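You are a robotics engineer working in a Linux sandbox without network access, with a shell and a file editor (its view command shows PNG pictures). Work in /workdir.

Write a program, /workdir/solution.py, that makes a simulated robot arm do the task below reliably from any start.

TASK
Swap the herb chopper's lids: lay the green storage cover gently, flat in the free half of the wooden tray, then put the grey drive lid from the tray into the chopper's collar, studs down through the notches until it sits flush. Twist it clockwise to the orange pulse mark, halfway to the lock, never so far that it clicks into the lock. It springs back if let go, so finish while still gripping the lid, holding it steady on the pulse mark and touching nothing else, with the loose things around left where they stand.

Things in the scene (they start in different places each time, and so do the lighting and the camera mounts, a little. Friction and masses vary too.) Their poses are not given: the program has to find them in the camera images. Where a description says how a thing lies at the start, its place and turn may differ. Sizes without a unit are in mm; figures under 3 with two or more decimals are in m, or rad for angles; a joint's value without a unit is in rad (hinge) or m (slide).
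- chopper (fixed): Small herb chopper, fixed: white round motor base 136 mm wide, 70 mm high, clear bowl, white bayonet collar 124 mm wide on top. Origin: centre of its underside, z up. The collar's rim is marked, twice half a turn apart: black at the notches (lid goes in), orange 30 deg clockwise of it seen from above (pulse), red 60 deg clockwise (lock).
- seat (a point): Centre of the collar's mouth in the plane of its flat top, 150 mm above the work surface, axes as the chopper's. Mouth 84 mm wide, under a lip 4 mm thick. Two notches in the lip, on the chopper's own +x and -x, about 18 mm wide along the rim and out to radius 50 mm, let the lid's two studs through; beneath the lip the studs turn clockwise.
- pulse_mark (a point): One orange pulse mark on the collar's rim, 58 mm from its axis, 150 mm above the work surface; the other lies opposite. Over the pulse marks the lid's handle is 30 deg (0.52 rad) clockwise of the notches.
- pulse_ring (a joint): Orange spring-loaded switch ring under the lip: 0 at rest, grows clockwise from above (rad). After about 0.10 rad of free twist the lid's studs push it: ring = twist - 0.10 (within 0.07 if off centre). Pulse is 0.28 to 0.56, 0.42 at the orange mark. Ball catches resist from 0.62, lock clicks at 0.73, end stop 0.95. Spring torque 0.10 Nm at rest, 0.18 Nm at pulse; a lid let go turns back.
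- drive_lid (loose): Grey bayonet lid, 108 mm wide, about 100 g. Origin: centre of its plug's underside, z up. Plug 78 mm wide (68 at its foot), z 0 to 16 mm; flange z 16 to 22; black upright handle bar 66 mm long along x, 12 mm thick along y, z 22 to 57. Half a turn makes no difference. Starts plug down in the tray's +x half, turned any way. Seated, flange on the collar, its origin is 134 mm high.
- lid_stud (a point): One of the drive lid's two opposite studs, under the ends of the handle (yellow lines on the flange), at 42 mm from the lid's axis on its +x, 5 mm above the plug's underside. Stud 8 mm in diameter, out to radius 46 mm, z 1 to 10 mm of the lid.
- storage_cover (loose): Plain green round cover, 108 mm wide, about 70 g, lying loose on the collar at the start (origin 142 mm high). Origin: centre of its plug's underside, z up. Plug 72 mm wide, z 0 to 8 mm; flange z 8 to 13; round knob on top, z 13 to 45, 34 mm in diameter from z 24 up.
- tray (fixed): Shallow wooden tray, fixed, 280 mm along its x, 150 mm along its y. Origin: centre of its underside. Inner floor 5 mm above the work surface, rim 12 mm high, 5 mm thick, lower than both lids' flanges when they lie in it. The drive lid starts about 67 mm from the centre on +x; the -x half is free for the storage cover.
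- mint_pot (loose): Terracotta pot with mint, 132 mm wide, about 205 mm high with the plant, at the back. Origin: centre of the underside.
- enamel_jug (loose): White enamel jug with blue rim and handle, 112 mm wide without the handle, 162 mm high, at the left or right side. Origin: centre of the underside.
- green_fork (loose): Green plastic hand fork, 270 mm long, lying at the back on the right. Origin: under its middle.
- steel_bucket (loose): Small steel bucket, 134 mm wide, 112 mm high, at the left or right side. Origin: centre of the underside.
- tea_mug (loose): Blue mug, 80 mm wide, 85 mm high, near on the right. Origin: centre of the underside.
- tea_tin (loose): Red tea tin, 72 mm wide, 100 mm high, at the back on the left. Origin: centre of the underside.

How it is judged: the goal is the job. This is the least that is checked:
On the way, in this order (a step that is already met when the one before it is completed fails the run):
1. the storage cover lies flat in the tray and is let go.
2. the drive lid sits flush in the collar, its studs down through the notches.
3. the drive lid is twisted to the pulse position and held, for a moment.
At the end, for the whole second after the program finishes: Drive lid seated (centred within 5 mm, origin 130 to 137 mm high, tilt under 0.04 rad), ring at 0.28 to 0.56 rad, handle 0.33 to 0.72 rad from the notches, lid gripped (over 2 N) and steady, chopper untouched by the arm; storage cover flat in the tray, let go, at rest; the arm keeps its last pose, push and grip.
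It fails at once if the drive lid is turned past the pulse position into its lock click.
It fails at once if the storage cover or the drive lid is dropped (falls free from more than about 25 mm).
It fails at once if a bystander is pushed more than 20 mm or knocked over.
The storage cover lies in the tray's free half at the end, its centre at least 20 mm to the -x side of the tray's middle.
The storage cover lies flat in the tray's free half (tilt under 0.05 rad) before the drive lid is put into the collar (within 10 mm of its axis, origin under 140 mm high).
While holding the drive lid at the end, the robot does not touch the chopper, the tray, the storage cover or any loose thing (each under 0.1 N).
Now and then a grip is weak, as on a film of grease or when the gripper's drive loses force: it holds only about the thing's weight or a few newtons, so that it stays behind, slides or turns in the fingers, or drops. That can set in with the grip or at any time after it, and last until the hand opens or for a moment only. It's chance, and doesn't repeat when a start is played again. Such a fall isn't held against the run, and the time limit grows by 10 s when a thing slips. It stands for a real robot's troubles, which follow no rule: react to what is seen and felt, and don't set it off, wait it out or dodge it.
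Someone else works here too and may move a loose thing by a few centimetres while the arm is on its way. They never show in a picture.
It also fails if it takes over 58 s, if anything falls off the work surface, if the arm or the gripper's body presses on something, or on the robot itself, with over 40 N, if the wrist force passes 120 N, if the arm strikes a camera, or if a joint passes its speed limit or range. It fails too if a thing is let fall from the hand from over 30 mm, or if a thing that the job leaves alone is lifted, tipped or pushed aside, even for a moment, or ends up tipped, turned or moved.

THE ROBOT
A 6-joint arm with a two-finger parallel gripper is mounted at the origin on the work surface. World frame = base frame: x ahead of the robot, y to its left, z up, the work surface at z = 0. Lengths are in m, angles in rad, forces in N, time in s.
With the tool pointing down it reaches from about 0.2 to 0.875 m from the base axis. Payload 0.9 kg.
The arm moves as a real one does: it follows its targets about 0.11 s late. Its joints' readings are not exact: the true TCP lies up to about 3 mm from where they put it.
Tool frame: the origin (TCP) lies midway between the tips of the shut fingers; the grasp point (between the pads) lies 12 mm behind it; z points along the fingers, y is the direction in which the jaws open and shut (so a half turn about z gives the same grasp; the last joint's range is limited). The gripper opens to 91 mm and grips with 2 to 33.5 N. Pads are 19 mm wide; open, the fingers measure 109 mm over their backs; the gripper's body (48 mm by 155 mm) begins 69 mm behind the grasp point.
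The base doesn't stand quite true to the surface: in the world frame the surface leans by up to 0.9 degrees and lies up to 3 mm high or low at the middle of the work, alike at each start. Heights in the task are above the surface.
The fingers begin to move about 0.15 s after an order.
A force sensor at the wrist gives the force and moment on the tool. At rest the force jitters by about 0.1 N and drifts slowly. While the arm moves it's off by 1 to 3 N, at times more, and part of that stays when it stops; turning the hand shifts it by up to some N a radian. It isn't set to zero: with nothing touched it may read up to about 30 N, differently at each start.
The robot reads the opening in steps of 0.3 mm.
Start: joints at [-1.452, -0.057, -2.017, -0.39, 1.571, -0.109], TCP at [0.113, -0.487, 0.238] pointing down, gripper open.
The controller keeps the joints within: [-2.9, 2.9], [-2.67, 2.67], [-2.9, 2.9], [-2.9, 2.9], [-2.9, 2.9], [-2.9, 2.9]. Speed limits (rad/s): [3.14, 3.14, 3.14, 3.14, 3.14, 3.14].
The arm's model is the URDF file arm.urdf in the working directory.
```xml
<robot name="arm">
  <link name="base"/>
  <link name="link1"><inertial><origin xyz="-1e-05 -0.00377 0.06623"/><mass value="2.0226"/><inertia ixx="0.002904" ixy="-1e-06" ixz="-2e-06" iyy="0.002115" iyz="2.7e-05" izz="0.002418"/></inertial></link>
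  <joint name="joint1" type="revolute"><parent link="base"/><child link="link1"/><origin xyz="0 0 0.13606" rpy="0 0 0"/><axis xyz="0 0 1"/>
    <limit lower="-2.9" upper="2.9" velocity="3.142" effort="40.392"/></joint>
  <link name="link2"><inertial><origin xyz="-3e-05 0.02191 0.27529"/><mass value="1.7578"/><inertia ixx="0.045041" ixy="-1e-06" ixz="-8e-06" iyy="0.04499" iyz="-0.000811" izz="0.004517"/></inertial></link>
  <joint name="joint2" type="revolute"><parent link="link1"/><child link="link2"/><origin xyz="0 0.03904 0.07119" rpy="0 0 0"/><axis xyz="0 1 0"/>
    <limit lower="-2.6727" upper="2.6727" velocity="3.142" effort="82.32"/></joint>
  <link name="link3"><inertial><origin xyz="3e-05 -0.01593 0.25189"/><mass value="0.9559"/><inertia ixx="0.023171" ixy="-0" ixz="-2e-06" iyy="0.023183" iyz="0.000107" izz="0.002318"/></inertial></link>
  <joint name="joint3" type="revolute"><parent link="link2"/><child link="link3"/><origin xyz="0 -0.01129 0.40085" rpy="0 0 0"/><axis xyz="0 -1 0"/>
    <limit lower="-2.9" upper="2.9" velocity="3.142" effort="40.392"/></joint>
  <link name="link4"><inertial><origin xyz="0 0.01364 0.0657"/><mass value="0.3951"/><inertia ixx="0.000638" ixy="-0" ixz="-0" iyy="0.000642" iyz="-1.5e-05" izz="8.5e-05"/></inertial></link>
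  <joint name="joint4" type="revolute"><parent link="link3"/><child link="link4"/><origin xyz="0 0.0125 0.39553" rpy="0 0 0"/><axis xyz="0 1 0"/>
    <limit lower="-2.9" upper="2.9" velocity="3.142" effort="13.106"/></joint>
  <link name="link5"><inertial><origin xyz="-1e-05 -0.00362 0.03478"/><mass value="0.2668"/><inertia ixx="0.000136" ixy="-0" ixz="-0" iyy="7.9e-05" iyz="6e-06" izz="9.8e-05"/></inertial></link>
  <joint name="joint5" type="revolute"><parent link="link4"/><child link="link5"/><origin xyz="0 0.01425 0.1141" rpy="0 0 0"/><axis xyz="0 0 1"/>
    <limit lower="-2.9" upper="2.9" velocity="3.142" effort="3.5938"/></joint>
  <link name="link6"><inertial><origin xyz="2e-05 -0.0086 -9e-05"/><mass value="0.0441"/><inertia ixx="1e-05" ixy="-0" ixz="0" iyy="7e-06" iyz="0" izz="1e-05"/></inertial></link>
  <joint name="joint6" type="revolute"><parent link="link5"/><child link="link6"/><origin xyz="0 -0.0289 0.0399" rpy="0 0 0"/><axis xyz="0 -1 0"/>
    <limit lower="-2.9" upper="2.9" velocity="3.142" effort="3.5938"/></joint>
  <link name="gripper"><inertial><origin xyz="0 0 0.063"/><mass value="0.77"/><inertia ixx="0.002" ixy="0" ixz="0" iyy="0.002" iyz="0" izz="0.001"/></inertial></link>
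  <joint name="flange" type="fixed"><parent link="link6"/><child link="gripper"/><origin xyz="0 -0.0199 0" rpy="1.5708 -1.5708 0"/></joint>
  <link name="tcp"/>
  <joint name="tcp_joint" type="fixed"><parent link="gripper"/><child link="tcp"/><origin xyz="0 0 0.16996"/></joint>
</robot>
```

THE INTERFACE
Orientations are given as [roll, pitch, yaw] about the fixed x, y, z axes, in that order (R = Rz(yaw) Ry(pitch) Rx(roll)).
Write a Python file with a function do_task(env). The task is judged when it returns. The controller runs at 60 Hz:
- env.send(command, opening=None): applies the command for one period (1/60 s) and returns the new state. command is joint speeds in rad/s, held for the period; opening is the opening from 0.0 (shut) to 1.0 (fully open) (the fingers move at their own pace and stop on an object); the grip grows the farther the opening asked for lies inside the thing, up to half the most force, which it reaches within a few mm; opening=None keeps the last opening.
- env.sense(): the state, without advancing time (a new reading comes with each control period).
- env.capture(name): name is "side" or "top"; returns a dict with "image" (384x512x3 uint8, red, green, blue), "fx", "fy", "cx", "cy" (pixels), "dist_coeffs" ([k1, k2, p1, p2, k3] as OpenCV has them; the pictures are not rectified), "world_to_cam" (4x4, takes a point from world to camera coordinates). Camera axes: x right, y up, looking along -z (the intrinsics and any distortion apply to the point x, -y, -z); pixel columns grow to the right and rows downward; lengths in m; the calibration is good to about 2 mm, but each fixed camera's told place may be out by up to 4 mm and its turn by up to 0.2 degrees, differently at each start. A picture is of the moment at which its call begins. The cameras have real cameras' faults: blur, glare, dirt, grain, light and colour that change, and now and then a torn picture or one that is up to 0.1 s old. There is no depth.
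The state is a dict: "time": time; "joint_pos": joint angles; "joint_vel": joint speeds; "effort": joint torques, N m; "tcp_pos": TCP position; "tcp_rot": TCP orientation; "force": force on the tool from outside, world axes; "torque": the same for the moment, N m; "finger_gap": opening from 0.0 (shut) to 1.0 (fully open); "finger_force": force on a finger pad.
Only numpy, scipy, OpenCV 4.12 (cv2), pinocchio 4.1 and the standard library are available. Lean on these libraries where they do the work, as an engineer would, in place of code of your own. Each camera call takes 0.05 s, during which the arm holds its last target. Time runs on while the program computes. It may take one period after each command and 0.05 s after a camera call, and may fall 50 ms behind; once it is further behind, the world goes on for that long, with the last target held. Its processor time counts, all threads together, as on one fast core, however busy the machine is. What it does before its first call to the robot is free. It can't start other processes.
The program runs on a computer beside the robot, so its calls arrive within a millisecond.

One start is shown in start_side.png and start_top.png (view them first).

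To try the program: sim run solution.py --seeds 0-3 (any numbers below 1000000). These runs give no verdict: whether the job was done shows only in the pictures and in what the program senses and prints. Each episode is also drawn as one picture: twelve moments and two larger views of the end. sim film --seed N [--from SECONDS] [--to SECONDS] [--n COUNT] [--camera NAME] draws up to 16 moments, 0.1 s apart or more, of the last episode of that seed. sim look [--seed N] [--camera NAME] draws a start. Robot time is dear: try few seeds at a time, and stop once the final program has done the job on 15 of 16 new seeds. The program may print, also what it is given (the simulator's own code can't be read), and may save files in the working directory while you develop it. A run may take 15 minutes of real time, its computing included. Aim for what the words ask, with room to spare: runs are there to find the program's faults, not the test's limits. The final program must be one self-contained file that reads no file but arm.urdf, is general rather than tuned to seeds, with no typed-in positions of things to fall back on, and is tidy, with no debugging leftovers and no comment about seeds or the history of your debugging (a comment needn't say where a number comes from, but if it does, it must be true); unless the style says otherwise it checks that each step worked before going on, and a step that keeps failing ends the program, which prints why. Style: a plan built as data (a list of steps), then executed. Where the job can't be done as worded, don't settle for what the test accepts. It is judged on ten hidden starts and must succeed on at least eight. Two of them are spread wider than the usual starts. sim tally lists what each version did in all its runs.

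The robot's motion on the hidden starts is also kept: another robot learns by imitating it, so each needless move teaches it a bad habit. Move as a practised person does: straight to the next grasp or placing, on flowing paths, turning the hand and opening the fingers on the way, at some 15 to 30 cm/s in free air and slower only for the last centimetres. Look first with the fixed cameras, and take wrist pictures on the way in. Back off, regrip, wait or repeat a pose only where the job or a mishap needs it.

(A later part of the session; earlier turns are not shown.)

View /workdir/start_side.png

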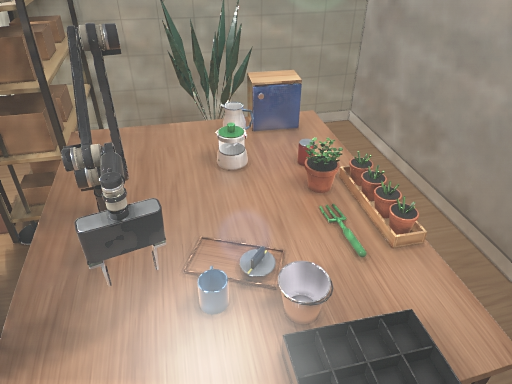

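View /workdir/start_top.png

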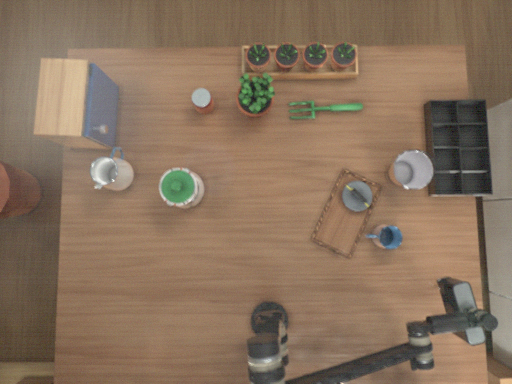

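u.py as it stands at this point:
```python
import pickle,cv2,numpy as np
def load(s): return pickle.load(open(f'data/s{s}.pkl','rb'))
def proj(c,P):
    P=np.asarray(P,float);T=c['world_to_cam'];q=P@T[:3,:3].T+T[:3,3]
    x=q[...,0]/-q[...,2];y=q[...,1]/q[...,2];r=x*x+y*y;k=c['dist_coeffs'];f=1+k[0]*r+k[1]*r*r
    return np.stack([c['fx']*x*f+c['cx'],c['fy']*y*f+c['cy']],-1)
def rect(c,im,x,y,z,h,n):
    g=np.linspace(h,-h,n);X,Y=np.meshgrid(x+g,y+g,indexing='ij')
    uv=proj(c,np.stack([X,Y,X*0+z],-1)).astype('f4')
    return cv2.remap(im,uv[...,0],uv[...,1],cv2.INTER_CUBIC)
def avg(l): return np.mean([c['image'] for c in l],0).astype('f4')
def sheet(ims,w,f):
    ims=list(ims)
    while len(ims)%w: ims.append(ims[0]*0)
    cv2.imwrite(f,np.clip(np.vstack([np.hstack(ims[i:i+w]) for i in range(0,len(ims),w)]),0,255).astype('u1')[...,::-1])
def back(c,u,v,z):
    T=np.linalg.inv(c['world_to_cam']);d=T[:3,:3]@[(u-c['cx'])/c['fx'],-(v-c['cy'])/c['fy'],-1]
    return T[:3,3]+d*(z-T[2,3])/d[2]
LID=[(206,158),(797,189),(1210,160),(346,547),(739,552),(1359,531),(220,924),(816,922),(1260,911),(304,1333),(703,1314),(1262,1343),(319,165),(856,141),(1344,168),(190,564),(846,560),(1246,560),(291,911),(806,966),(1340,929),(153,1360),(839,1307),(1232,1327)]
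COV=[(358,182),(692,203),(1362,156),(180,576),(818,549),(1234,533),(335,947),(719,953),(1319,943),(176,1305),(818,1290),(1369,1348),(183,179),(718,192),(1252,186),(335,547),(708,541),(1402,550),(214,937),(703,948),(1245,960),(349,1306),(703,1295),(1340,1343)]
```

```bash
cd /workdir; cat > solution.py <<'E'
"""Swap a herb chopper's lids and hold the drive lid on the pulse mark.

The plan is a list of steps (make_plan). Each step checks its own result and raises
Mishap if it failed; the robot then looks again and plans what is left.

The cover travels the drive lid's way in reverse, with the same turns of the hand.
Seeing it in the hand at both ends gives the offset between camera and arm just where
the lid needs it. Touch finds the heights and guides the plug into the collar.

Units are m, rad, N and s. A pose is [x, y, z, yaw] of the TCP, pointing down.
"""
from collections import Counter, namedtuple
from dataclasses import dataclass

import cv2
import numpy as np
import pinocchio as pin
from scipy import ndimage

# The things
FLANGE_RADIUS = 0.054
COLLAR_TOP, COLLAR_RADIUS, MOUTH_RADIUS = 0.150, 0.062, 0.042
PULSE_TWIST = np.pi / 6
TRAY_HALF, TRAY_FLOOR, TRAY_RIM = np.array([0.140, 0.075]), 0.005, 0.012
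HALF_MIDDLE = np.array([0.070, 0.0])  # from the tray's centre to that of its +x half
LID_SPACING = 2 * FLANGE_RADIUS + 0.008

# The robot
DT, LAG = 1 / 60, 0.11
START_JOINTS = np.array([-1.452, -0.057, -2.017, -0.39, 1.571, -0.109])
REACH_CENTRE, REACH_HALF = (0.50, 0.0), (0.42, 0.65)  # the area searched for things
JAW_SPAN, FIRM_GRIP = 0.091, 12.0
TIP_CLEARANCE = 0.008  # of the fingertips above a gripped thing's flange
TRAVEL_HEIGHT = 0.225
FREE_SPEED, NEAR_SPEED, TOUCH_SPEED, ACCELERATION = 0.28, 0.06, 0.022, 0.9
YAW_LENGTH = 0.18  # the path length that one radian of turn counts as


class Mishap(Exception):
    """A step did not work."""


# ---------------------------------------------------------------- geometry

def unit(angle):
    return np.stack([np.cos(angle), np.sin(angle)], -1)


def rot2(angle):
    return np.array([unit(angle), unit(angle + np.pi / 2)]).T


def length(vectors):
    return np.linalg.norm(vectors, axis=-1)


def at_height(xy, z):
    return np.concatenate([xy, np.broadcast_to(z, xy.shape[:-1])[..., None]], -1)


def with_height(pose, z):
    return np.r_[pose[:2], z, pose[3]]


def nearest_half_turn(angle, near):
    return near + (angle - near + np.pi / 2) % np.pi - np.pi / 2


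def bezier(*controls):
    t = np.linspace(0, 1, 60)[:, None]
    while len(controls) > 1:
        controls = [a + t * (b - a) for a, b in zip(controls, controls[1:])]
    return controls[0]


def arch(start, goal, top, rise, drop):
    """Poses of a rounded path at height `top`, upright for its first `rise` and last `drop`."""
    top = max(top, start[2], goal[2])
    up, down = with_height(start, top), with_height(goal, top)
    leave = with_height(start, min(start[2] + rise, top))
    arrive = with_height(goal, min(goal[2] + drop, top))
    bends = 1.3 * np.array([top - leave[2], top - arrive[2]]) + 0.02
    bends /= max(length((goal - start)[:2]), 1.3 * bends.sum())
    a, b = up + bends[0] * (down - up), down + bends[1] * (up - down)
    return np.vstack([start, bezier(leave, up, a), bezier(b, down, arrive), goal])


def timed(path, start_speed=0.0, end_speed=0.0):
    """One pose per control period along a path: fast where it is straight, slow at its end."""
    scale = np.array([1, 1, 1, YAW_LENGTH])
    along = np.r_[0, np.cumsum(length(np.diff(path * scale, axis=0)) + 1e-9)]

    def poses(where):
        return np.stack([np.interp(where, along, column) for column in path.T], -1)

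    s, ds = np.linspace(0, along[-1], max(int(along[-1] / 0.002), 8), retstep=True)
    curvature = length(np.gradient(np.gradient(poses(s) * scale, ds, axis=0), ds, axis=0))
    speed = np.minimum(FREE_SPEED, NEAR_SPEED + 3.0 * (s[-1] - s))
    speed = np.minimum(speed, np.sqrt(ACCELERATION / (curvature + 1e-6)))
    speed[[0, -1]] = start_speed, end_speed
    speed = np.sqrt(np.min(speed ** 2 + 2 * ACCELERATION * np.abs(s - s[:, None]), axis=1))
    t = np.r_[0, np.cumsum(2 * ds / (speed[1:] + speed[:-1]))]
    return poses(np.interp(np.linspace(0, t[-1], int(t[-1] / DT) + 2)[1:], t, s))


# ---------------------------------------------------------------- the arm

class Arm:
    """Cartesian control of the hand, and what it feels."""

    def __init__(self, env):
        self.model = pin.buildModelFromUrdf("arm.urdf")
        self.data = self.model.createData()
        self.tcp = self.model.getFrameId("tcp")
        self.env = env
        self.state = env.sense()
        # At rest the readings lie a few mrad from the controller's targets.
        joints = np.array(self.state["joint_pos"])
        self.joints = joints + np.clip(START_JOINTS - joints, -0.004, 0.004)
        hand = self.hand_frame(self.joints)
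        self.pose = np.r_[hand.translation, pin.rpy.matrixToRpy(hand.rotation)[2]]
        self.velocity = np.zeros(4)
        self.opening = 1.0
        self.tare()

    def hand_frame(self, joints):
        pin.framesForwardKinematics(self.model, self.data, np.asarray(joints))
        return self.data.oMf[self.tcp]

    def tare(self):
        self.zero = np.array(self.state["force"]), np.array(self.state["torque"])

    @property
    def force(self):
        return self.state["force"] - self.zero[0]

    @property
    def torque(self):
        return self.state["torque"] - self.zero[1]

    @property
    def height(self):
        return self.state["tcp_pos"][2]

    @property
    def gap(self):
        return self.state["finger_gap"] * JAW_SPAN

    @property
    def grip(self):
        return self.state["finger_force"]

    def set_gap(self, gap):
        self.opening = gap / JAW_SPAN

    def step(self, pose):
        """Aim at a pose for one control period."""
        rotation = pin.rpy.rpyToMatrix(np.pi, 0.0, pose[3])
        joints = self.joints.copy()
        for _ in range(2):
            hand = self.hand_frame(joints)
            error = np.r_[pose[:3] - hand.translation, pin.log3(rotation @ hand.rotation.T)]
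            jacobian = pin.computeFrameJacobian(
                self.model, self.data, joints, self.tcp, pin.LOCAL_WORLD_ALIGNED)
            joints += np.linalg.solve(jacobian, error)
        speeds = (joints - self.joints) / DT
        speeds /= max(1.0, np.abs(speeds).max() / 2.4)
        self.joints += speeds * DT
        self.velocity, self.pose = (pose - self.pose) / DT, np.array(pose)
        self.state = self.env.send(speeds, self.opening)

    def wait(self, seconds, until=lambda: False):
        for _ in range(round(seconds / DT)):
            if until():
                break
            self.step(self.pose)

    def brake(self):
        for velocity in np.linspace(self.velocity, np.zeros(4), 9):
            self.step(self.pose + velocity * DT)

    def shift(self, goal):
        """A short straight move."""
        for pose in timed(np.array([self.pose, goal])):
            self.step(pose)

    def press(self, push, speed=TOUCH_SPEED, slide=None, yaw=None):
        """One period of pushing down. Sideways the hand yields, or moves by `slide`."""
        force = self.force
        if slide is None:
            side = length(force[:2])
            slide = force[:2] / max(side, 1e-6) * np.clip(0.005 * (side - 1.2), 0, 0.015) * DT
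        sink = speed * np.clip(1 - force[2] / push, -0.5, 1)
        if force[2] > 0.5 * push:
            sink = np.clip(0.002 * (push - force[2]), -0.02, 0.02)
        self.step(np.r_[self.pose[:2] + slide, self.pose[2] - sink * DT,
                        self.pose[3] if yaw is None else yaw])

    def outline(self):
        """The corners of the hand's boxes, and the arm's links as (end, end, radius)."""
        hand = self.hand_frame(self.state["joint_pos"])
        boxes = [np.array([hand.act(np.array([i * x, j * y, -z]))
                           for i in (-1, 1) for j in (-1, 1) for z in heights])
                 for x, y, heights in ((0.024, 0.078, (0.081, 0.155)),
                                       (0.010, self.gap / 2 + 0.010, (0.0, 0.081)))]
        elbow, wrist, knuckle, head = (self.data.oMi[i] for i in (3, 4, 5, 6))
        offset = np.array([0, -0.016, 0])
        return boxes, [(elbow.act(offset), wrist.act(1.8 * offset), 0.026),
                       (wrist.act(2 * offset), wrist.act(-offset), 0.036),
                       (wrist.act(-offset), knuckle.act(np.array([0, 0, 0.04])), 0.022),
                       (head.act(-3 * offset), hand.act(np.array([0, 0, -0.15])), 0.022)]


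# ---------------------------------------------------------------- seeing

class View:
    """The mean of some pictures from one camera, looked up by world position."""

    def __init__(self, shots, outline):
        shot = shots[0]
        self.image = np.mean([s["image"] for s in shots], axis=0, dtype=np.float32)
        self.to_camera = np.asarray(shot["world_to_cam"])
        self.eye = np.linalg.inv(self.to_camera)[:3, 3]
        self.focal = np.array([shot["fx"], shot["fy"]])
        self.centre = np.array([shot["cx"], shot["cy"]])
        self.distortion = shot["dist_coeffs"]
        self.clear = np.ones(self.image.shape[:2], np.uint8)
        boxes, links = outline
        for corners in boxes:
            hull = cv2.convexHull(self.project(corners).round().astype(np.int32))
            cv2.fillConvexPoly(self.clear, hull, 0)
        for a, b, radius in links:
            ends = self.project(np.array([a, b])).round().astype(int).tolist()
            cv2.line(self.clear, *ends, 0, round(2 * radius * self.focal[0] / length(a - self.eye)))

    def project(self, points):
        p = points @ self.to_camera[:3, :3].T + self.to_camera[:3, 3]
        x, y = -p[..., 0] / p[..., 2], p[..., 1] / p[..., 2]
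        k1, k2, p1, p2, k3 = self.distortion
        r = x * x + y * y
        radial = 1 + r * (k1 + r * (k2 + r * k3))
        u = x * radial + 2 * p1 * x * y + p2 * (r + 2 * x * x)
        v = y * radial + 2 * p2 * x * y + p1 * (r + 2 * y * y)
        return np.stack([u, v], -1) * self.focal + self.centre

    def sample(self, xy, z):
        """The colours at a 2D array of places, and whether the arm leaves each in sight."""
        uv = self.project(at_height(xy, z)).astype(np.float32)
        rgb = cv2.remap(self.image, uv, None, cv2.INTER_CUBIC, borderMode=cv2.BORDER_REPLICATE)
        return rgb, cv2.remap(self.clear, uv, None, cv2.INTER_NEAREST) > 0

    def rings(self, centre, z, radii, angles):
        return self.sample(centre + unit(angles)[:, None] * np.asarray(radii)[:, None], z)

    def along_ray(self, xy, z, new_z):
        return self.eye[:2] + (xy - self.eye[:2]) * (self.eye[2] - new_z) / (self.eye[2] - z)


def grid(centre, half, step):
    axes = [np.arange(-round(h / step), round(h / step) + 1) * step for h in half]
    return np.stack(np.meshgrid(*axes, indexing="ij"), -1) + centre


def log_colours(rgb):
    return np.log(np.maximum(rgb, 0) + 10)


# Mixes of red, green and blue in which a colour stands out from what lies around it.
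GREEN, GREY, YELLOW, RED, DARK = np.float32([
    [-0.55, 1, -0.45], [-1, 0.3, 0.7], [0.5, 0.5, -1], [1, -1, 0], [-0.33, -0.33, -0.33]])
DEGREES = np.radians(np.arange(360))


def find_discs(view, z, tint, count=6):
    """The best matches to a flange of this tint, as (correlation, centre)."""
    step, n = 0.004, 17
    xy = grid(REACH_CENTRE, REACH_HALF, step)
    radius = length(grid(0, (n * step, n * step), step))
    disc = np.clip((FLANGE_RADIUS - radius) / 0.006 + 0.5, 0, 1).astype(np.float32)
    rgb, clear = view.sample(xy, z)
    tinted = cv2.GaussianBlur(log_colours(rgb) @ tint, (0, 0), 0.7)
    match = cv2.matchTemplate(tinted, disc, cv2.TM_CCOEFF_NORMED) * clear[n:-n, n:-n]
    i, j = np.nonzero(match == cv2.dilate(match, np.ones((15, 15), np.uint8)))
    return [(match[i[k], j[k]], xy[i[k] + n, j[k] + n]) for k in np.argsort(-match[i, j])[:count]]


def fit_circle(view, guess, z, radius, tint):
    """The centre of a tinted disc, from as much of its edge as is in sight."""
    angles, offsets = DEGREES[::4], np.linspace(-0.007, 0.007, 15)
    centre, normals = np.array(guess), unit(angles)
    for _ in range(8):
        rgb, clear = view.rings(centre, z, radius + offsets, angles)
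        profiles = ndimage.gaussian_filter(rgb @ tint, (0.7, 1.0), mode=("wrap", "nearest"))
        slopes = np.maximum(-np.diff(profiles, axis=1), 0) ** 2 + 1e-9
        edges = slopes @ (offsets[1:] + offsets[:-1]) / 2 / slopes.sum(1)
        contrast = np.maximum(profiles[:, 2] - profiles[:, -3], 0) * clear[:, 2:-2].all(1)
        weights = np.minimum(contrast / (0.6 * contrast.max() + 1e-6), 1) ** 2
        weighted = normals.T * weights / (1 + (edges / 0.002) ** 2)
        prior = 0.2  # holds the centre to the guess in directions that the edge leaves open
        centre += np.linalg.solve(weighted @ normals + prior * np.eye(2),
                                  weighted @ edges + prior * (guess - centre))
    return centre


def rim_contrast(view, centre, z, tint):
    """The step in tint across each part of a flange's edge that is in sight."""
    rgb, clear = view.rings(centre, z, FLANGE_RADIUS + np.array([-9, -6, 6, 9]) / 1000, DEGREES[::6])
    steps = log_colours(rgb) @ tint @ [0.5, 0.5, -0.5, -0.5]
    return steps[clear.all(1)]


def ring_marks(view, centre, z, radii, width):
    """Per degree of a half turn: how the colour on a ring differs from that beside it."""
    rgb, clear = view.rings(centre, z, radii, DEGREES)
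    colours, clear = log_colours(rgb).mean(1), clear.all(1)[:, None].astype(float)

    def blurred(sigma):
        total, weight = (ndimage.gaussian_filter1d(a, sigma, axis=0, mode="wrap")
                         for a in (colours * clear, clear))
        return total / (weight + 1e-9)

    marks = (blurred(width) - blurred(4 * width)) * clear
    return (marks[:180] + marks[180:]) / 2


def find_handle(view, centre, z):
    """The turn of the drive lid's handle and how plainly it shows."""
    lines = ring_marks(view, centre, z, np.linspace(0.039, 0.048, 5), 3) @ YELLOW
    bar = ring_marks(view, centre, z + 0.025, np.linspace(0.016, 0.030, 5), 8) @ DARK
    k = np.argmax(lines + 0.3 * bar)
    return DEGREES[k], min(lines[k], bar[k])


def find_notches(view, centre, uncovered):
    """The turn of the collar, from its painted marks and, if in sight, the notches."""
    marks = ring_marks(view, centre, COLLAR_TOP, (0.057, 0.0585, 0.060), 2)
    score = (marks @ DARK + np.roll(marks @ (DARK + YELLOW + RED), 30) / 2
             + np.roll(marks @ (DARK + 2 * RED), 60) / 2)
    if uncovered:
        score += ring_marks(view, centre, COLLAR_TOP, (0.045, 0.0465, 0.048), 4) @ [0, -0.5, -0.5]
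    return DEGREES[np.argmax(score)]


def find_tray(views, lid):
    """The centre and turn of the tray around the drive lid, and how well its rim matches.

    Its two ends look alike: the one farther from the robot is taken as +x.
    """
    step = 0.002
    half = np.round((TRAY_HALF - 0.002) / step).astype(int)
    play = np.array([52, 20])
    size = half + play + 8
    xy = grid(lid, (0.28, 0.28), step)
    off_lid = (length(xy - lid) > FLANGE_RADIUS + 0.006).astype(np.float32)
    plans = []
    for view in views:
        colours = log_colours(view.sample(xy, 0.75 * TRAY_RIM)[0])
        plans.append(np.dstack([colours @ DARK, colours @ RED, off_lid]))

    def match(yaw):
        turn = rot2(yaw)[::-1, ::-1]
        warp = np.c_[turn, len(xy) // 2 - turn @ size[::-1]]
        sides = np.zeros((2, 2, *(2 * size + 1)), np.float32)
        for plan, share in zip(plans, (0.65, 0.35)):
            turned = cv2.warpAffine(plan, warp, (2 * size[::-1] + 1).tolist(),
                                    flags=cv2.INTER_LINEAR | cv2.WARP_INVERSE_MAP)
            for axis in (0, 1):
                def box(image, along, across):
                    return cv2.blur(image, (across, along) if axis else (along, across))

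                def ridge(image, n):
                    return image - (np.roll(image, n, axis) + np.roll(image, -n, axis)) / 2

                # The rim is a dark, uneven band, and the wood inside it is the redder.
                dark, red, weight = cv2.split(turned)
                rough = box(np.abs(ridge(dark, 2)), 11, 5)
                band = ridge(box(dark, 11, 4), 6) + 2 * ridge(rough, 7)
                red = box(red, 11, 4)
                redder = np.roll(red, 4, axis) - np.roll(red, -4, axis)
                for k, sign in enumerate((1, -1)):
                    rim = np.tanh((band + sign * redder) / 0.08) * weight
                    rim = box(rim, int(2 * half[1 - axis] + 1), 1)
                    sides[axis, k] += share * np.roll(rim, -sign * half[axis], axis)
        i, j = size - play
        sides = sides[..., i:-i, j:-j]
        score = 0.75 * sides.mean((0, 1)) + 0.25 * sides.min((0, 1))
        peak = np.array(np.unravel_index(score.argmax(), score.shape))
        return lid + rot2(yaw) @ (peak - play) * step, yaw, score.max()

    def best(yaws):
        return max(map(match, yaws), key=lambda found: found[2])

    return best(best(np.arange(-np.pi / 2, np.pi / 2, 0.07))[1] + np.linspace(-0.045, 0.045, 7))


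# ---------------------------------------------------------------- the job

@dataclass(eq=False)
class Lid:
    """One of the two lids: its build, and where it was last seen."""
    name: str
    tint: np.ndarray
    flange: float     # height of the flange's top above the origin
    top: float        # height of the knob or handle
    width: float      # between the jaws
    in_collar: float  # height of the origin when it sits in the collar
    xy: np.ndarray = None
    z: float = 0.0
    turn: float = 0.0
    contrast: float = 0.0


class Job:
    """What is known of the scene, and the actions that the plan is made of."""

    def __init__(self, env):
        self.env = env
        self.arm = Arm(env)
        self.cover = Lid("storage cover", GREEN, 0.013, 0.045, 0.034, 0.142)
        self.lid = Lid("drive lid", GREY, 0.022, 0.057, 0.012, 0.134)
        self.collar = self.notches = self.tray = self.tray_turn = None
        self.collar_offset, self.tray_offset = np.zeros(2), np.zeros(2)  # hand minus camera
        self.held = None

    # ---- looking

    def look(self, pictures=1, camera="top"):
        return View([self.env.capture(camera) for _ in range(pictures)], self.arm.outline())

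    def survey(self):
        """Find everything before the arm moves."""
        top, side = self.look(6), self.look(3, "side")
        self.find(self.cover, top, self.cover.in_collar)
        self.find(self.lid, top, TRAY_FLOOR)
        tray, self.tray_turn, score = find_tray((top, side), self.lid.xy)
        if score < 0.15:
            raise Mishap("the tray is not to be seen")
        self.tray, self.collar = tray, self.cover.xy
        self.notches = find_notches(top, self.collar, uncovered=False)

    def find(self, thing, view, z=None):
        """Search the whole picture for a lid; without `z` it may lie on anything."""
        candidates = []
        for height in (TRAY_FLOOR, thing.in_collar) if z is None else (z,):
            for score, xy in find_discs(view, height + thing.flange, thing.tint):
                if z is None and self.at_collar(xy) != (height == thing.in_collar):
                    continue
                if thing is self.lid:
                    score += 4 * min(find_handle(view, xy, height + thing.flange)[1] - 0.05, 0)
                candidates.append((score, xy, height))
        score, xy, height = max(candidates, key=lambda found: found[0])
        if score < 0.6:
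            raise Mishap(f"the {thing.name} is not to be seen the right way up")
        thing.z = height if z is not None or self.at_collar(xy) or self.in_tray(xy) else 0.0
        self.measure(thing, view, xy)

    def measure(self, thing, view, guess):
        z = thing.z + thing.flange
        thing.xy = fit_circle(view, guess, z, FLANGE_RADIUS, thing.tint)
        contrast = rim_contrast(view, thing.xy, z, thing.tint)
        if len(contrast) > 30:
            thing.contrast = np.median(contrast)
            if thing is self.lid:
                thing.turn = find_handle(view, thing.xy, z)[0]

    def still_there(self, thing, view):
        """False if the part of the thing's edge that should be in sight is not there."""
        contrast = rim_contrast(view, thing.xy, thing.z + thing.flange, thing.tint)
        missing = np.sum(contrast < 0.25 * thing.contrast)
        return missing < max(4, 0.35 * len(contrast))

    def follow(self, thing, view):
        """Keep track of a thing that someone may have moved. True if they have."""
        if self.still_there(thing, view):
            return False
        z = thing.z + thing.flange

        def evidence(xy):
            contrast = rim_contrast(view, xy, z, thing.tint) / thing.contrast
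            return np.sum(np.clip(contrast, 0, 1) - 0.5)

        xy = max(grid(thing.xy, (0.056, 0.056), 0.007).reshape(-1, 2), key=evidence)
        if evidence(xy) < 6:
            raise Mishap(f"the {thing.name} is no longer where it was")
        self.measure(thing, view, xy)
        print(f"The {thing.name} has been moved; following it.")
        return True

    # ---- places

    def at_collar(self, xy):
        return length(xy - self.collar) < COLLAR_RADIUS

    def on_tray(self, xy):
        """A place in the tray's own axes."""
        return (xy - self.tray) @ rot2(self.tray_turn)

    def in_tray(self, xy, margin=0.0):
        return np.all(np.abs(self.on_tray(xy)) < TRAY_HALF - margin)

    def cover_laid(self):
        xy = self.cover.xy
        return self.in_tray(xy, 0.039) and self.on_tray(xy)[0] < -0.030

    def cover_spot(self):
        """The place nearest the middle of the tray's -x half that is clear of the drive lid."""
        spots = grid(-HALF_MIDDLE, (0.018, 0.018), 0.002).reshape(-1, 2)
        room = length(spots - self.on_tray(self.lid.xy)) - LID_SPACING
        if room.max() < 0:
            return None
        cost = length(spots + HALF_MIDDLE) - 2 * np.minimum(room, 0.004) + (room < 0)
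        return self.tray + rot2(self.tray_turn) @ spots[cost.argmin()]

    def yaws(self):
        """The hand's turns at the collar and at the drive lid: the least turning within range."""
        def cost(yaw):
            lid_yaw = nearest_half_turn(self.lid.turn, yaw)
            first = lid_yaw if self.cover_spot() is None or self.held or self.cover_laid() else yaw
            strain = max(abs(turn - np.arctan2(xy[1], xy[0])) for turn, xy in (
                (yaw, self.collar), (yaw - PULSE_TWIST, self.collar), (lid_yaw, self.lid.xy)))
            return abs(first - self.arm.pose[3]) + 100 * max(strain - 2.6, 0)

        yaw = min(nearest_half_turn(self.notches, 0) + np.pi * np.arange(-1, 2), key=cost)
        return yaw, nearest_half_turn(self.lid.turn, yaw)

    def hand_pose(self, thing, xy, z):
        """The pose in which the hand holds a thing whose origin the camera sees at xy, z."""
        collar_yaw, yaw = self.yaws()
        if self.at_collar(xy) and (thing is self.cover or thing is self.held):
            yaw = collar_yaw
        elif thing is self.cover and length(xy - self.collar) < 0.16:
            away = xy - self.collar  # keep the hand's narrow side to the chopper
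            yaw = nearest_half_turn(np.arctan2(away[1], away[0]), 0)
        offset = self.collar_offset if self.at_collar(xy) else self.tray_offset
        return np.r_[xy + offset, z + thing.flange + TIP_CLEARANCE, yaw]

    # ---- moving

    def check_hold(self):
        if self.held and self.arm.gap < 0.6 * self.held.width:
            thing, self.held = self.held, None
            raise Mishap(f"the {thing.name} slipped out of the fingers")

    def travel(self, path, end_speed=0.0, watch=None, watch_from=0.0):
        """Follow a path. False if it is left early because the thing watched has moved."""
        arm = self.arm
        arm.tare()
        for pose in timed(path, end_speed=end_speed):
            arm.step(pose)
            self.check_hold()
            if length(arm.force) > 14:
                arm.step(arm.pose - arm.velocity * DT)
                raise Mishap("the hand ran into something")
            if watch and length((pose - path[-1])[:3]) < watch_from:
                if self.follow(watch, self.look()):
                    arm.brake()
                    return False
                watch = None
        return True

    def lower(self, expected, push, settle):
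        """Sink, yielding sideways, until the held thing rests. Returns the height too much."""
        arm = self.arm
        arm.tare()
        heights = []
        for _ in range(round(4 / DT)):
            above = arm.pose[2] - expected
            arm.press(push, np.clip(2.0 * above, TOUCH_SPEED, NEAR_SPEED))
            self.check_hold()
            heights = heights + [arm.height] if arm.force[2] > 0.6 * push else []
            recent = round(settle / DT)
            if len(heights) > recent and heights[-recent - 1] - heights[-1] < 0.0003:
                return arm.height - expected
            if above < -0.025:
                break
        raise Mishap(f"the {self.held.name} does not come to rest")

    def carry(self, xy, z, watch=None):
        """Bring the held thing over a place, and start sinking towards it."""
        arm = self.arm
        goal = self.hand_pose(self.held, xy, z)
        hang = goal[2] - z
        if length((goal - arm.pose)[:2]) < 0.16 and self.in_tray(arm.pose[:2]):
            top = goal[2] + 0.028
        else:
            top = COLLAR_TOP + hang + 0.032
        entry = COLLAR_TOP + hang + 0.006 if self.at_collar(xy) else goal[2] + 0.016
        path = arch(arm.pose, with_height(goal, entry), top, 0.014, 0.006)
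        return self.travel(path, 0.8 * NEAR_SPEED, watch, 0.035), goal[2]

    def close_hand(self, thing):
        """Grip; if the grip feels weak, open and grip afresh."""
        arm = self.arm
        for _ in range(3):
            arm.set_gap(0.0)
            arm.wait(0.9, until=lambda: arm.grip > FIRM_GRIP and arm.gap < thing.width + 0.001)
            arm.wait(0.07)
            if abs(arm.gap - thing.width) > 0.003:
                raise Mishap(f"the fingers missed the {thing.name}")
            if arm.grip > FIRM_GRIP:
                self.held = thing
                return
            print(f"The grip on the {thing.name} is weak; gripping again.")
            self.open_hand(thing)
        raise Mishap(f"the grip on the {thing.name} stays weak")

    def open_hand(self, thing):
        self.held = None
        self.arm.set_gap(thing.width + 0.030)
        self.arm.wait(0.8, until=lambda: self.arm.gap > thing.width + 0.014)

    # ---- the plan's actions

    def pick(self, thing):
        """Reach over the knob or handle and grip it."""
        arm = self.arm
        arm.set_gap(thing.width + 0.036)
        seen_plainly = thing is self.cover or not self.at_collar(thing.xy)
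        for _ in range(3):
            goal = self.hand_pose(thing, thing.xy, thing.z)
            distance = length((goal - arm.pose)[:2])
            nearby = distance < 0.06 or self.in_tray(arm.pose[:2]) and self.in_tray(thing.xy)
            top = thing.z + self.lid.top + 0.022 if nearby else TRAVEL_HEIGHT
            path = arch(arm.pose, with_height(goal, goal[2] + 0.018), top, 0.028, 0.012)
            if self.travel(path, NEAR_SPEED, thing if seen_plainly else None, 0.060):
                break
        else:
            raise Mishap(f"the {thing.name} keeps moving")
        arm.tare()
        for pose in [*timed(np.array([arm.pose, goal]), NEAR_SPEED), *[goal] * 3]:
            arm.step(pose)
            if arm.force[2] > 5:  # the fingertips met the flange: the thing lies higher
                thing.z = arm.height - thing.flange
                arm.shift(with_height(goal, arm.height + TIP_CLEARANCE))
                break
        self.close_hand(thing)
        if thing is self.cover:
            self.measure(thing, self.look(3), thing.xy)
            if self.at_collar(thing.xy):
                self.collar_offset = self.tray_offset = arm.pose[:2] - thing.xy
        elif seen_plainly and not self.still_there(thing, self.look()):
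            raise Mishap("the drive lid is gripped off its middle")

    def put(self, xy, z):
        """Set the held thing down and let go of it."""
        thing = self.held
        self.lower(self.carry(xy, z)[1], 3.0, 0.05)
        self.open_hand(thing)
        thing.xy, thing.z = xy, z

    def make_room(self):
        """Move the drive lid to the middle of its own half of the tray."""
        self.put(self.tray + rot2(self.tray_turn) @ HALF_MIDDLE, TRAY_FLOOR)
        if not self.still_there(self.lid, self.look()):
            raise Mishap("the drive lid is not where it was put")

    def lay_cover(self):
        """Lay the cover in the free half; meanwhile see the bare collar and the drive lid."""
        arm, cover = self.arm, self.cover
        for _ in range(4):
            spot = self.cover_spot()
            if spot is None:
                self.put(self.collar, cover.in_collar)
                raise Mishap("the drive lid leaves no room for the cover")
            arrived, height = self.carry(spot, TRAY_FLOOR, watch=self.lid)
            if not arrived:
                continue
            too_high = self.lower(height, 3.0, 0.05)
            cover.xy, cover.z = arm.pose[:2] - self.tray_offset, TRAY_FLOOR
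            if too_high < 0.005:
                break
            self.measure(cover, self.look(2), cover.xy)
            self.tray_offset = arm.pose[:2] - cover.xy
            if self.in_tray(cover.xy, 0.044) and length(cover.xy - self.lid.xy) > LID_SPACING - 0.005:
                break  # nothing is under it: it only hangs low in the fingers
        else:
            raise Mishap("the cover does not get down to the tray's floor")
        arm.set_gap(cover.width + 0.030)
        arm.step(arm.pose)
        view = self.look(5)
        self.measure(cover, view, cover.xy)
        self.open_hand(cover)
        if not (self.still_there(cover, view) and self.cover_laid()):
            raise Mishap("the cover is not in the tray's free half")
        self.tray_offset = arm.pose[:2] - cover.xy
        self.measure_collar(view)
        self.follow(self.lid, view)
        self.measure(self.lid, view, self.lid.xy)

    def measure_collar(self, view):
        self.collar = fit_circle(view, self.collar, COLLAR_TOP - 0.001, MOUTH_RADIUS, DARK)
        self.notches = find_notches(view, self.collar, uncovered=True)

    def seat_lid(self):
        """Lower the studs through the notches until the flange is on the collar."""
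        lid = self.lid
        if self.at_collar(lid.xy) and lid.z == lid.in_collar:
            height = self.arm.pose[2]
        else:
            height = self.carry(self.collar, lid.in_collar)[1]
        lid.xy, lid.z, lid.turn = self.collar, lid.in_collar, self.arm.pose[3]
        too_high = self.lower(height, 5.0, 0.15)
        if too_high > 0.010 and self.feel_for_notches():
            too_high = self.lower(height, 5.0, 0.15, tare=False)
        if too_high > 0.005:
            raise Mishap(f"the hand stops {too_high * 1000:.0f} mm high with the drive lid")

    def feel_for_notches(self):
        """Slide the studs over the lip in a widening spiral. True once they drop."""
        arm = self.arm
        start = arm.height
        angles = 5 * np.pi * np.sqrt(np.linspace(0, 1, 220))
        for slide in np.diff(unit(angles) * (0.009 * angles / angles[-1])[:, None], axis=0):
            arm.press(3.5, slide=slide)
            self.check_hold()
            if arm.height < start - 0.0025:
                return True
            if length(arm.force[:2]) > 10:
                break
        return False

    def turn_lid(self, yaw, guarded=True):
        """Turn the seated lid, pressing it lightly on to the collar."""
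        arm = self.arm
        start = arm.pose[3]
        for t in np.linspace(0, 1, round((0.3 + 1.4 * abs(yaw - start)) / DT)):
            arm.press(4.0, yaw=start + (yaw - start) * t * t * (3 - 2 * t))
            if guarded:
                self.check_twist()

    def check_twist(self):
        arm = self.arm
        self.check_hold()
        if arm.grip < FIRM_GRIP or arm.gap > self.lid.width + 0.0015:
            raise Mishap("the drive lid turns in the fingers")
        if arm.torque[2] > 0.8:
            raise Mishap("the drive lid does not turn")

    def twist_lid(self):
        """Twist clockwise to the pulse mark and hold it there against the spring."""
        arm = self.arm
        self.turn_lid(nearest_half_turn(self.notches, arm.pose[3]) - PULSE_TWIST)
        torques = []
        for _ in range(round(0.5 / DT)):
            arm.step(arm.pose)
            self.check_twist()
            torques.append(arm.torque[2])
        if np.mean(torques[-10:]) < 0.09:
            raise Mishap("the switch ring's spring is not felt")

    def recover(self):
        """After a mishap: free the hand, and see where the lids are now."""
        arm, lid = self.arm, self.lid
        arm.brake()
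        if self.held:
            thing = self.held
            if thing is lid and self.at_collar(lid.xy):
                self.turn_lid(nearest_half_turn(self.notches, arm.pose[3]), guarded=False)
            elif length(arm.pose[:2] - thing.xy) > 0.02 or arm.height > thing.z + thing.top:
                self.put(thing.xy, thing.z)
            self.open_hand(thing)
        arm.set_gap(self.cover.width + 0.036)
        self.stand_back()

    def stand_back(self):
        arm = self.arm
        xy = arm.pose[:2] * max(1 - 0.17 / length(arm.pose[:2]), 0.25 / length(arm.pose[:2]))
        self.travel(arch(arm.pose, np.r_[xy, TRAVEL_HEIGHT, arm.pose[3]], TRAVEL_HEIGHT, 0.04, 0))
        view = self.look(4)
        for thing in (self.cover, self.lid):
            self.find(thing, view)


# ---------------------------------------------------------------- the plan

Step = namedtuple("Step", "name action arguments", defaults=((),))
MOST_FAILURES = 4


def make_plan(job):
    """The steps that are left, given where the lids are."""
    plan = []
    if not job.cover_laid():
        if job.cover_spot() is None:
            plan += [Step("grip the drive lid that is in the way", job.pick, (job.lid,)),
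                     Step("move it to its own half", job.make_room)]
        plan += [Step("grip the storage cover", job.pick, (job.cover,)),
                 Step("lay the cover in the tray", job.lay_cover)]
    return plan + [Step("grip the drive lid", job.pick, (job.lid,)),
                   Step("seat the drive lid", job.seat_lid),
                   Step("twist to the pulse mark", job.twist_lid)]


def do_task(env):
    cv2.setNumThreads(1)
    job = Job(env)
    job.survey()
    for step in make_plan(job):
        step.action(*step.arguments)
E
cat > t1.py <<'E'
from u import *;import solution as S,time,glob,re
from solution import *
cv2.setNumThreads(1)
class Env:
    def __init__(s,d): s.d=d;s.i={'top':0,'side':0}
    def sense(s): return s.d['s']
    def capture(s,c): s.i[c]+=1;return s.d[c][s.i[c]-1]
A=[];B=[]
for s in sorted(int(re.findall(r'\d+',f)[0]) for f in glob.glob('data/s*.pkl')):
    d=load(s);j=Job(Env(d));t=time.time();j.survey();t=time.time()-t
    v=View(d['top'],j.arm.outline());sc=find_tray((v,View(d['side'],j.arm.outline())),j.lid.xy)[2]
    v1=View(d['top'][-1:],j.arm.outline())
    print(s,round(t,2),round(sc,2),(j.on_tray(j.lid.xy)*1000).round(),round(j.tray_turn,2),np.round([j.lid.contrast,j.cover.contrast,find_handle(v,j.lid.xy,.027)[1]],2),[int((rim_contrast(v1,x.xy,x.z+x.flange,x.tint)<.25*x.contrast).sum()) for x in(j.lid,j.cover)],np.round(j.yaws(),2))
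    im=v.sample(grid(0,(.16,.09),.001)@rot2(j.tray_turn).T+j.tray,.012)[0].copy()
    for x in(15,165):
        for y in(20,160,300): cv2.circle(im,(x,y),2,(0,0,255),-1)
    for a in range(4):
        p=j.on_tray(j.lid.xy+.054*unit(j.lid.turn+a*np.pi/2))*1000+[160,90];cv2.circle(im,(round(p[1]),round(p[0])),2,(255,0,0),-1)
    A.append(im)
    im=v.sample(grid(0,(.075,.075),.00075)@rot2(j.notches).T+j.collar,.15)[0].copy();im[:12,100]=0;im[-12:,100]=0;B.append(im)
sheet(A,9,'pics/a.png');sheet(B,9,'pics/b.png')
pics,log=pickle.load(open('data/p_288.pkl','rb'))
print(START_JOINTS-log[0][2])
for i in range(1,len(log)):
    if log[i][0]!=log[i-1][0]: print((log[i-1][3]['joint_pos']-log[i-1][2]).round(4))
E
python3 t1.py
```

View /workdir/pics/a.png

View /workdir/pics/b.png

```text
0 0.2 0.71 [76.  8.] 0.22 [0.41 0.44 0.14] [2, 0] [-0.68 -1.83]
1 0.2 0.84 [54. 12.] -0.09 [0.5  0.44 0.16] [0, 0] [ 0.63 -0.61]
2 0.19 0.91 [ 34. -10.] -0.44 [0.6  0.47 0.22] [1, 0] [-0.58 -0.58]
3 0.19 0.8 [60. -2.] -0.34 [0.42 0.51 0.15] [1, 0] [ 0.12 -0.54]
4 0.18 0.8 [70. 10.] -0.31 [0.51 0.44 0.2 ] [0, 0] [-0.59 -0.54]
5 0.18 0.83 [70.  2.] -0.47 [0.44 0.49 0.17] [1, 0] [-0.31 -0.65]
6 0.19 0.84 [24. -2.] -0.17 [0.54 0.48 0.23] [0, 0] [-0.17  0.54]
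7 0.19 0.87 [68. -4.] 0.3 [0.44 0.51 0.19] [1, 0] [-0.38 -0.42]
8 0.2 0.62 [68. -4.] -0.12 [0.46 0.47 0.12] [0, 0] [ 0.4  -1.08]
9 0.19 0.83 [38.  0.] 0.43 [0.42 0.33 0.12] [0, 0] [0.37 1.73]
10 0.2 0.87 [44.  2.] 0.35 [0.5  0.42 0.19] [0, 0] [-0.49  0.23]
11 0.2 0.67 [66. -6.] -0.37 [0.24 0.21 0.08] [11, 0] [-0.66  0.12]
12 0.2 0.98 [72. -6.] -0.38 [0.53 0.5  0.18] [0, 0] [-0.44 -1.57]
13 0.2 0.71 [74. -2.] -0.48 [0.39 0.46 0.14] [0, 0] [-0.33 -1.75]
14 0.19 0.79 [40.  8.] 0.23 [0.44 0.49 0.21] [2, 0] [ 0.51 -0.21]
15 0.19 0.86 [-12.  14.] -0.14 [0.51 0.49 0.17] [0, 0] [-0.65 -0.16]
16 0.2 0.94 [44.  0.] 0.36 [0.53 0.48 0.06] [0, 0] [-0.23  0.54]
17 0.18 0.61 [62. -8.] 0.15 [0.46 0.47 0.22] [1, 0] [-0.19  0.17]
18 0.17 0.85 [  4. -10.] 0.09 [0.45 0.33 0.14] [0, 0] [-0.56  0.16]
19 0.18 0.78 [48. 10.] 0.04 [0.48 0.45 0.2 ] [2, 0] [-0.61 -0.19]
20 0.18 0.93 [66.  2.] 0.47 [0.38 0.39 0.16] [2, 0] [ 0.02 -0.1 ]
21 0.19 0.6 [-60.  -2.] -0.38 [0.52 0.43 0.2 ] [2, 0] [-0.58  0.73]
22 0.18 0.79 [62. -2.] 0.35 [0.54 0.54 0.2 ] [0, 0] [0.21 0.28]
23 0.19 0.72 [44.  4.] -0.3 [0.48 0.47 0.18] [1, 0] [-0.54 -0.56]
31 0.17 0.72 [68.  6.] -0.31 [0.4  0.41 0.18] [3, 0] [-0.03  0.28]
44 0.17 0.55 [40.  2.] -0.14 [0.38 0.35 0.13] [2, 0] [ 0.65 -0.02]
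59 0.19 0.8 [40. -6.] 0.47 [0.15 0.13 0.06] [2, 0] [-0.17  0.21]
65 0.19 0.63 [24. -2.] -0.47 [0.52 0.52 0.24] [4, 0] [-0.38  0.24]
78 0.18 0.83 [70.  6.] -0.19 [0.43 0.32 0.15] [0, 0] [0.47 0.47]
87 0.19 0.87 [50.  2.] -0.0 [0.54 0.49 0.15] [2, 0] [-0.02 -1.48]
101 0.18 0.74 [64.  6.] -0.13 [0.43 0.39 0.19] [1, 0] [ 0.12 -0.23]
112 0.18 0.64 [12.  8.] -0.21 [0.34 0.27 0.13] [1, 0] [-0.68 -2.22]
115 0.18 0.42 [62. -2.] -0.09 [0.18 0.13 0.08] [7, 0] [ 0.45 -0.23]
116 0.17 0.73 [34.  0.] 0.05 [0.36 0.22 0.1 ] [0, 0] [-2.51 -2.27]
120 0.18 0.63 [70. -6.] -0.1 [0.45 0.44 0.18] [0, 0] [ 0.21 -0.59]
134 0.17 0.61 [62.  2.] 0.15 [0.42 0.42 0.15] [5, 1] [0.38 1.92]
[-0.00244875  0.00076172  0.00885864  0.00730099  0.00020732 -0.00095966]
[-0.0022 -0.0023  0.0025 -0.0026 -0.0027 -0.    ]
[-0.0012 -0.0023  0.0027 -0.0028 -0.0027  0.0001]
[-0.0011 -0.0028  0.0041 -0.0025 -0.0031  0.0002]
[-0.0014 -0.0016  0.0027 -0.0028 -0.003  -0.0001]
[-0.0017 -0.0033  0.0014 -0.0026 -0.0022  0.0008]
[-0.0013 -0.0023  0.0027 -0.0028 -0.0028  0.0008]
[-0.0018 -0.0022  0.0029 -0.0026 -0.0044  0.0001]
[-0.0011 -0.0025  0.0044 -0.0058 -0.0032  0.0013]
```

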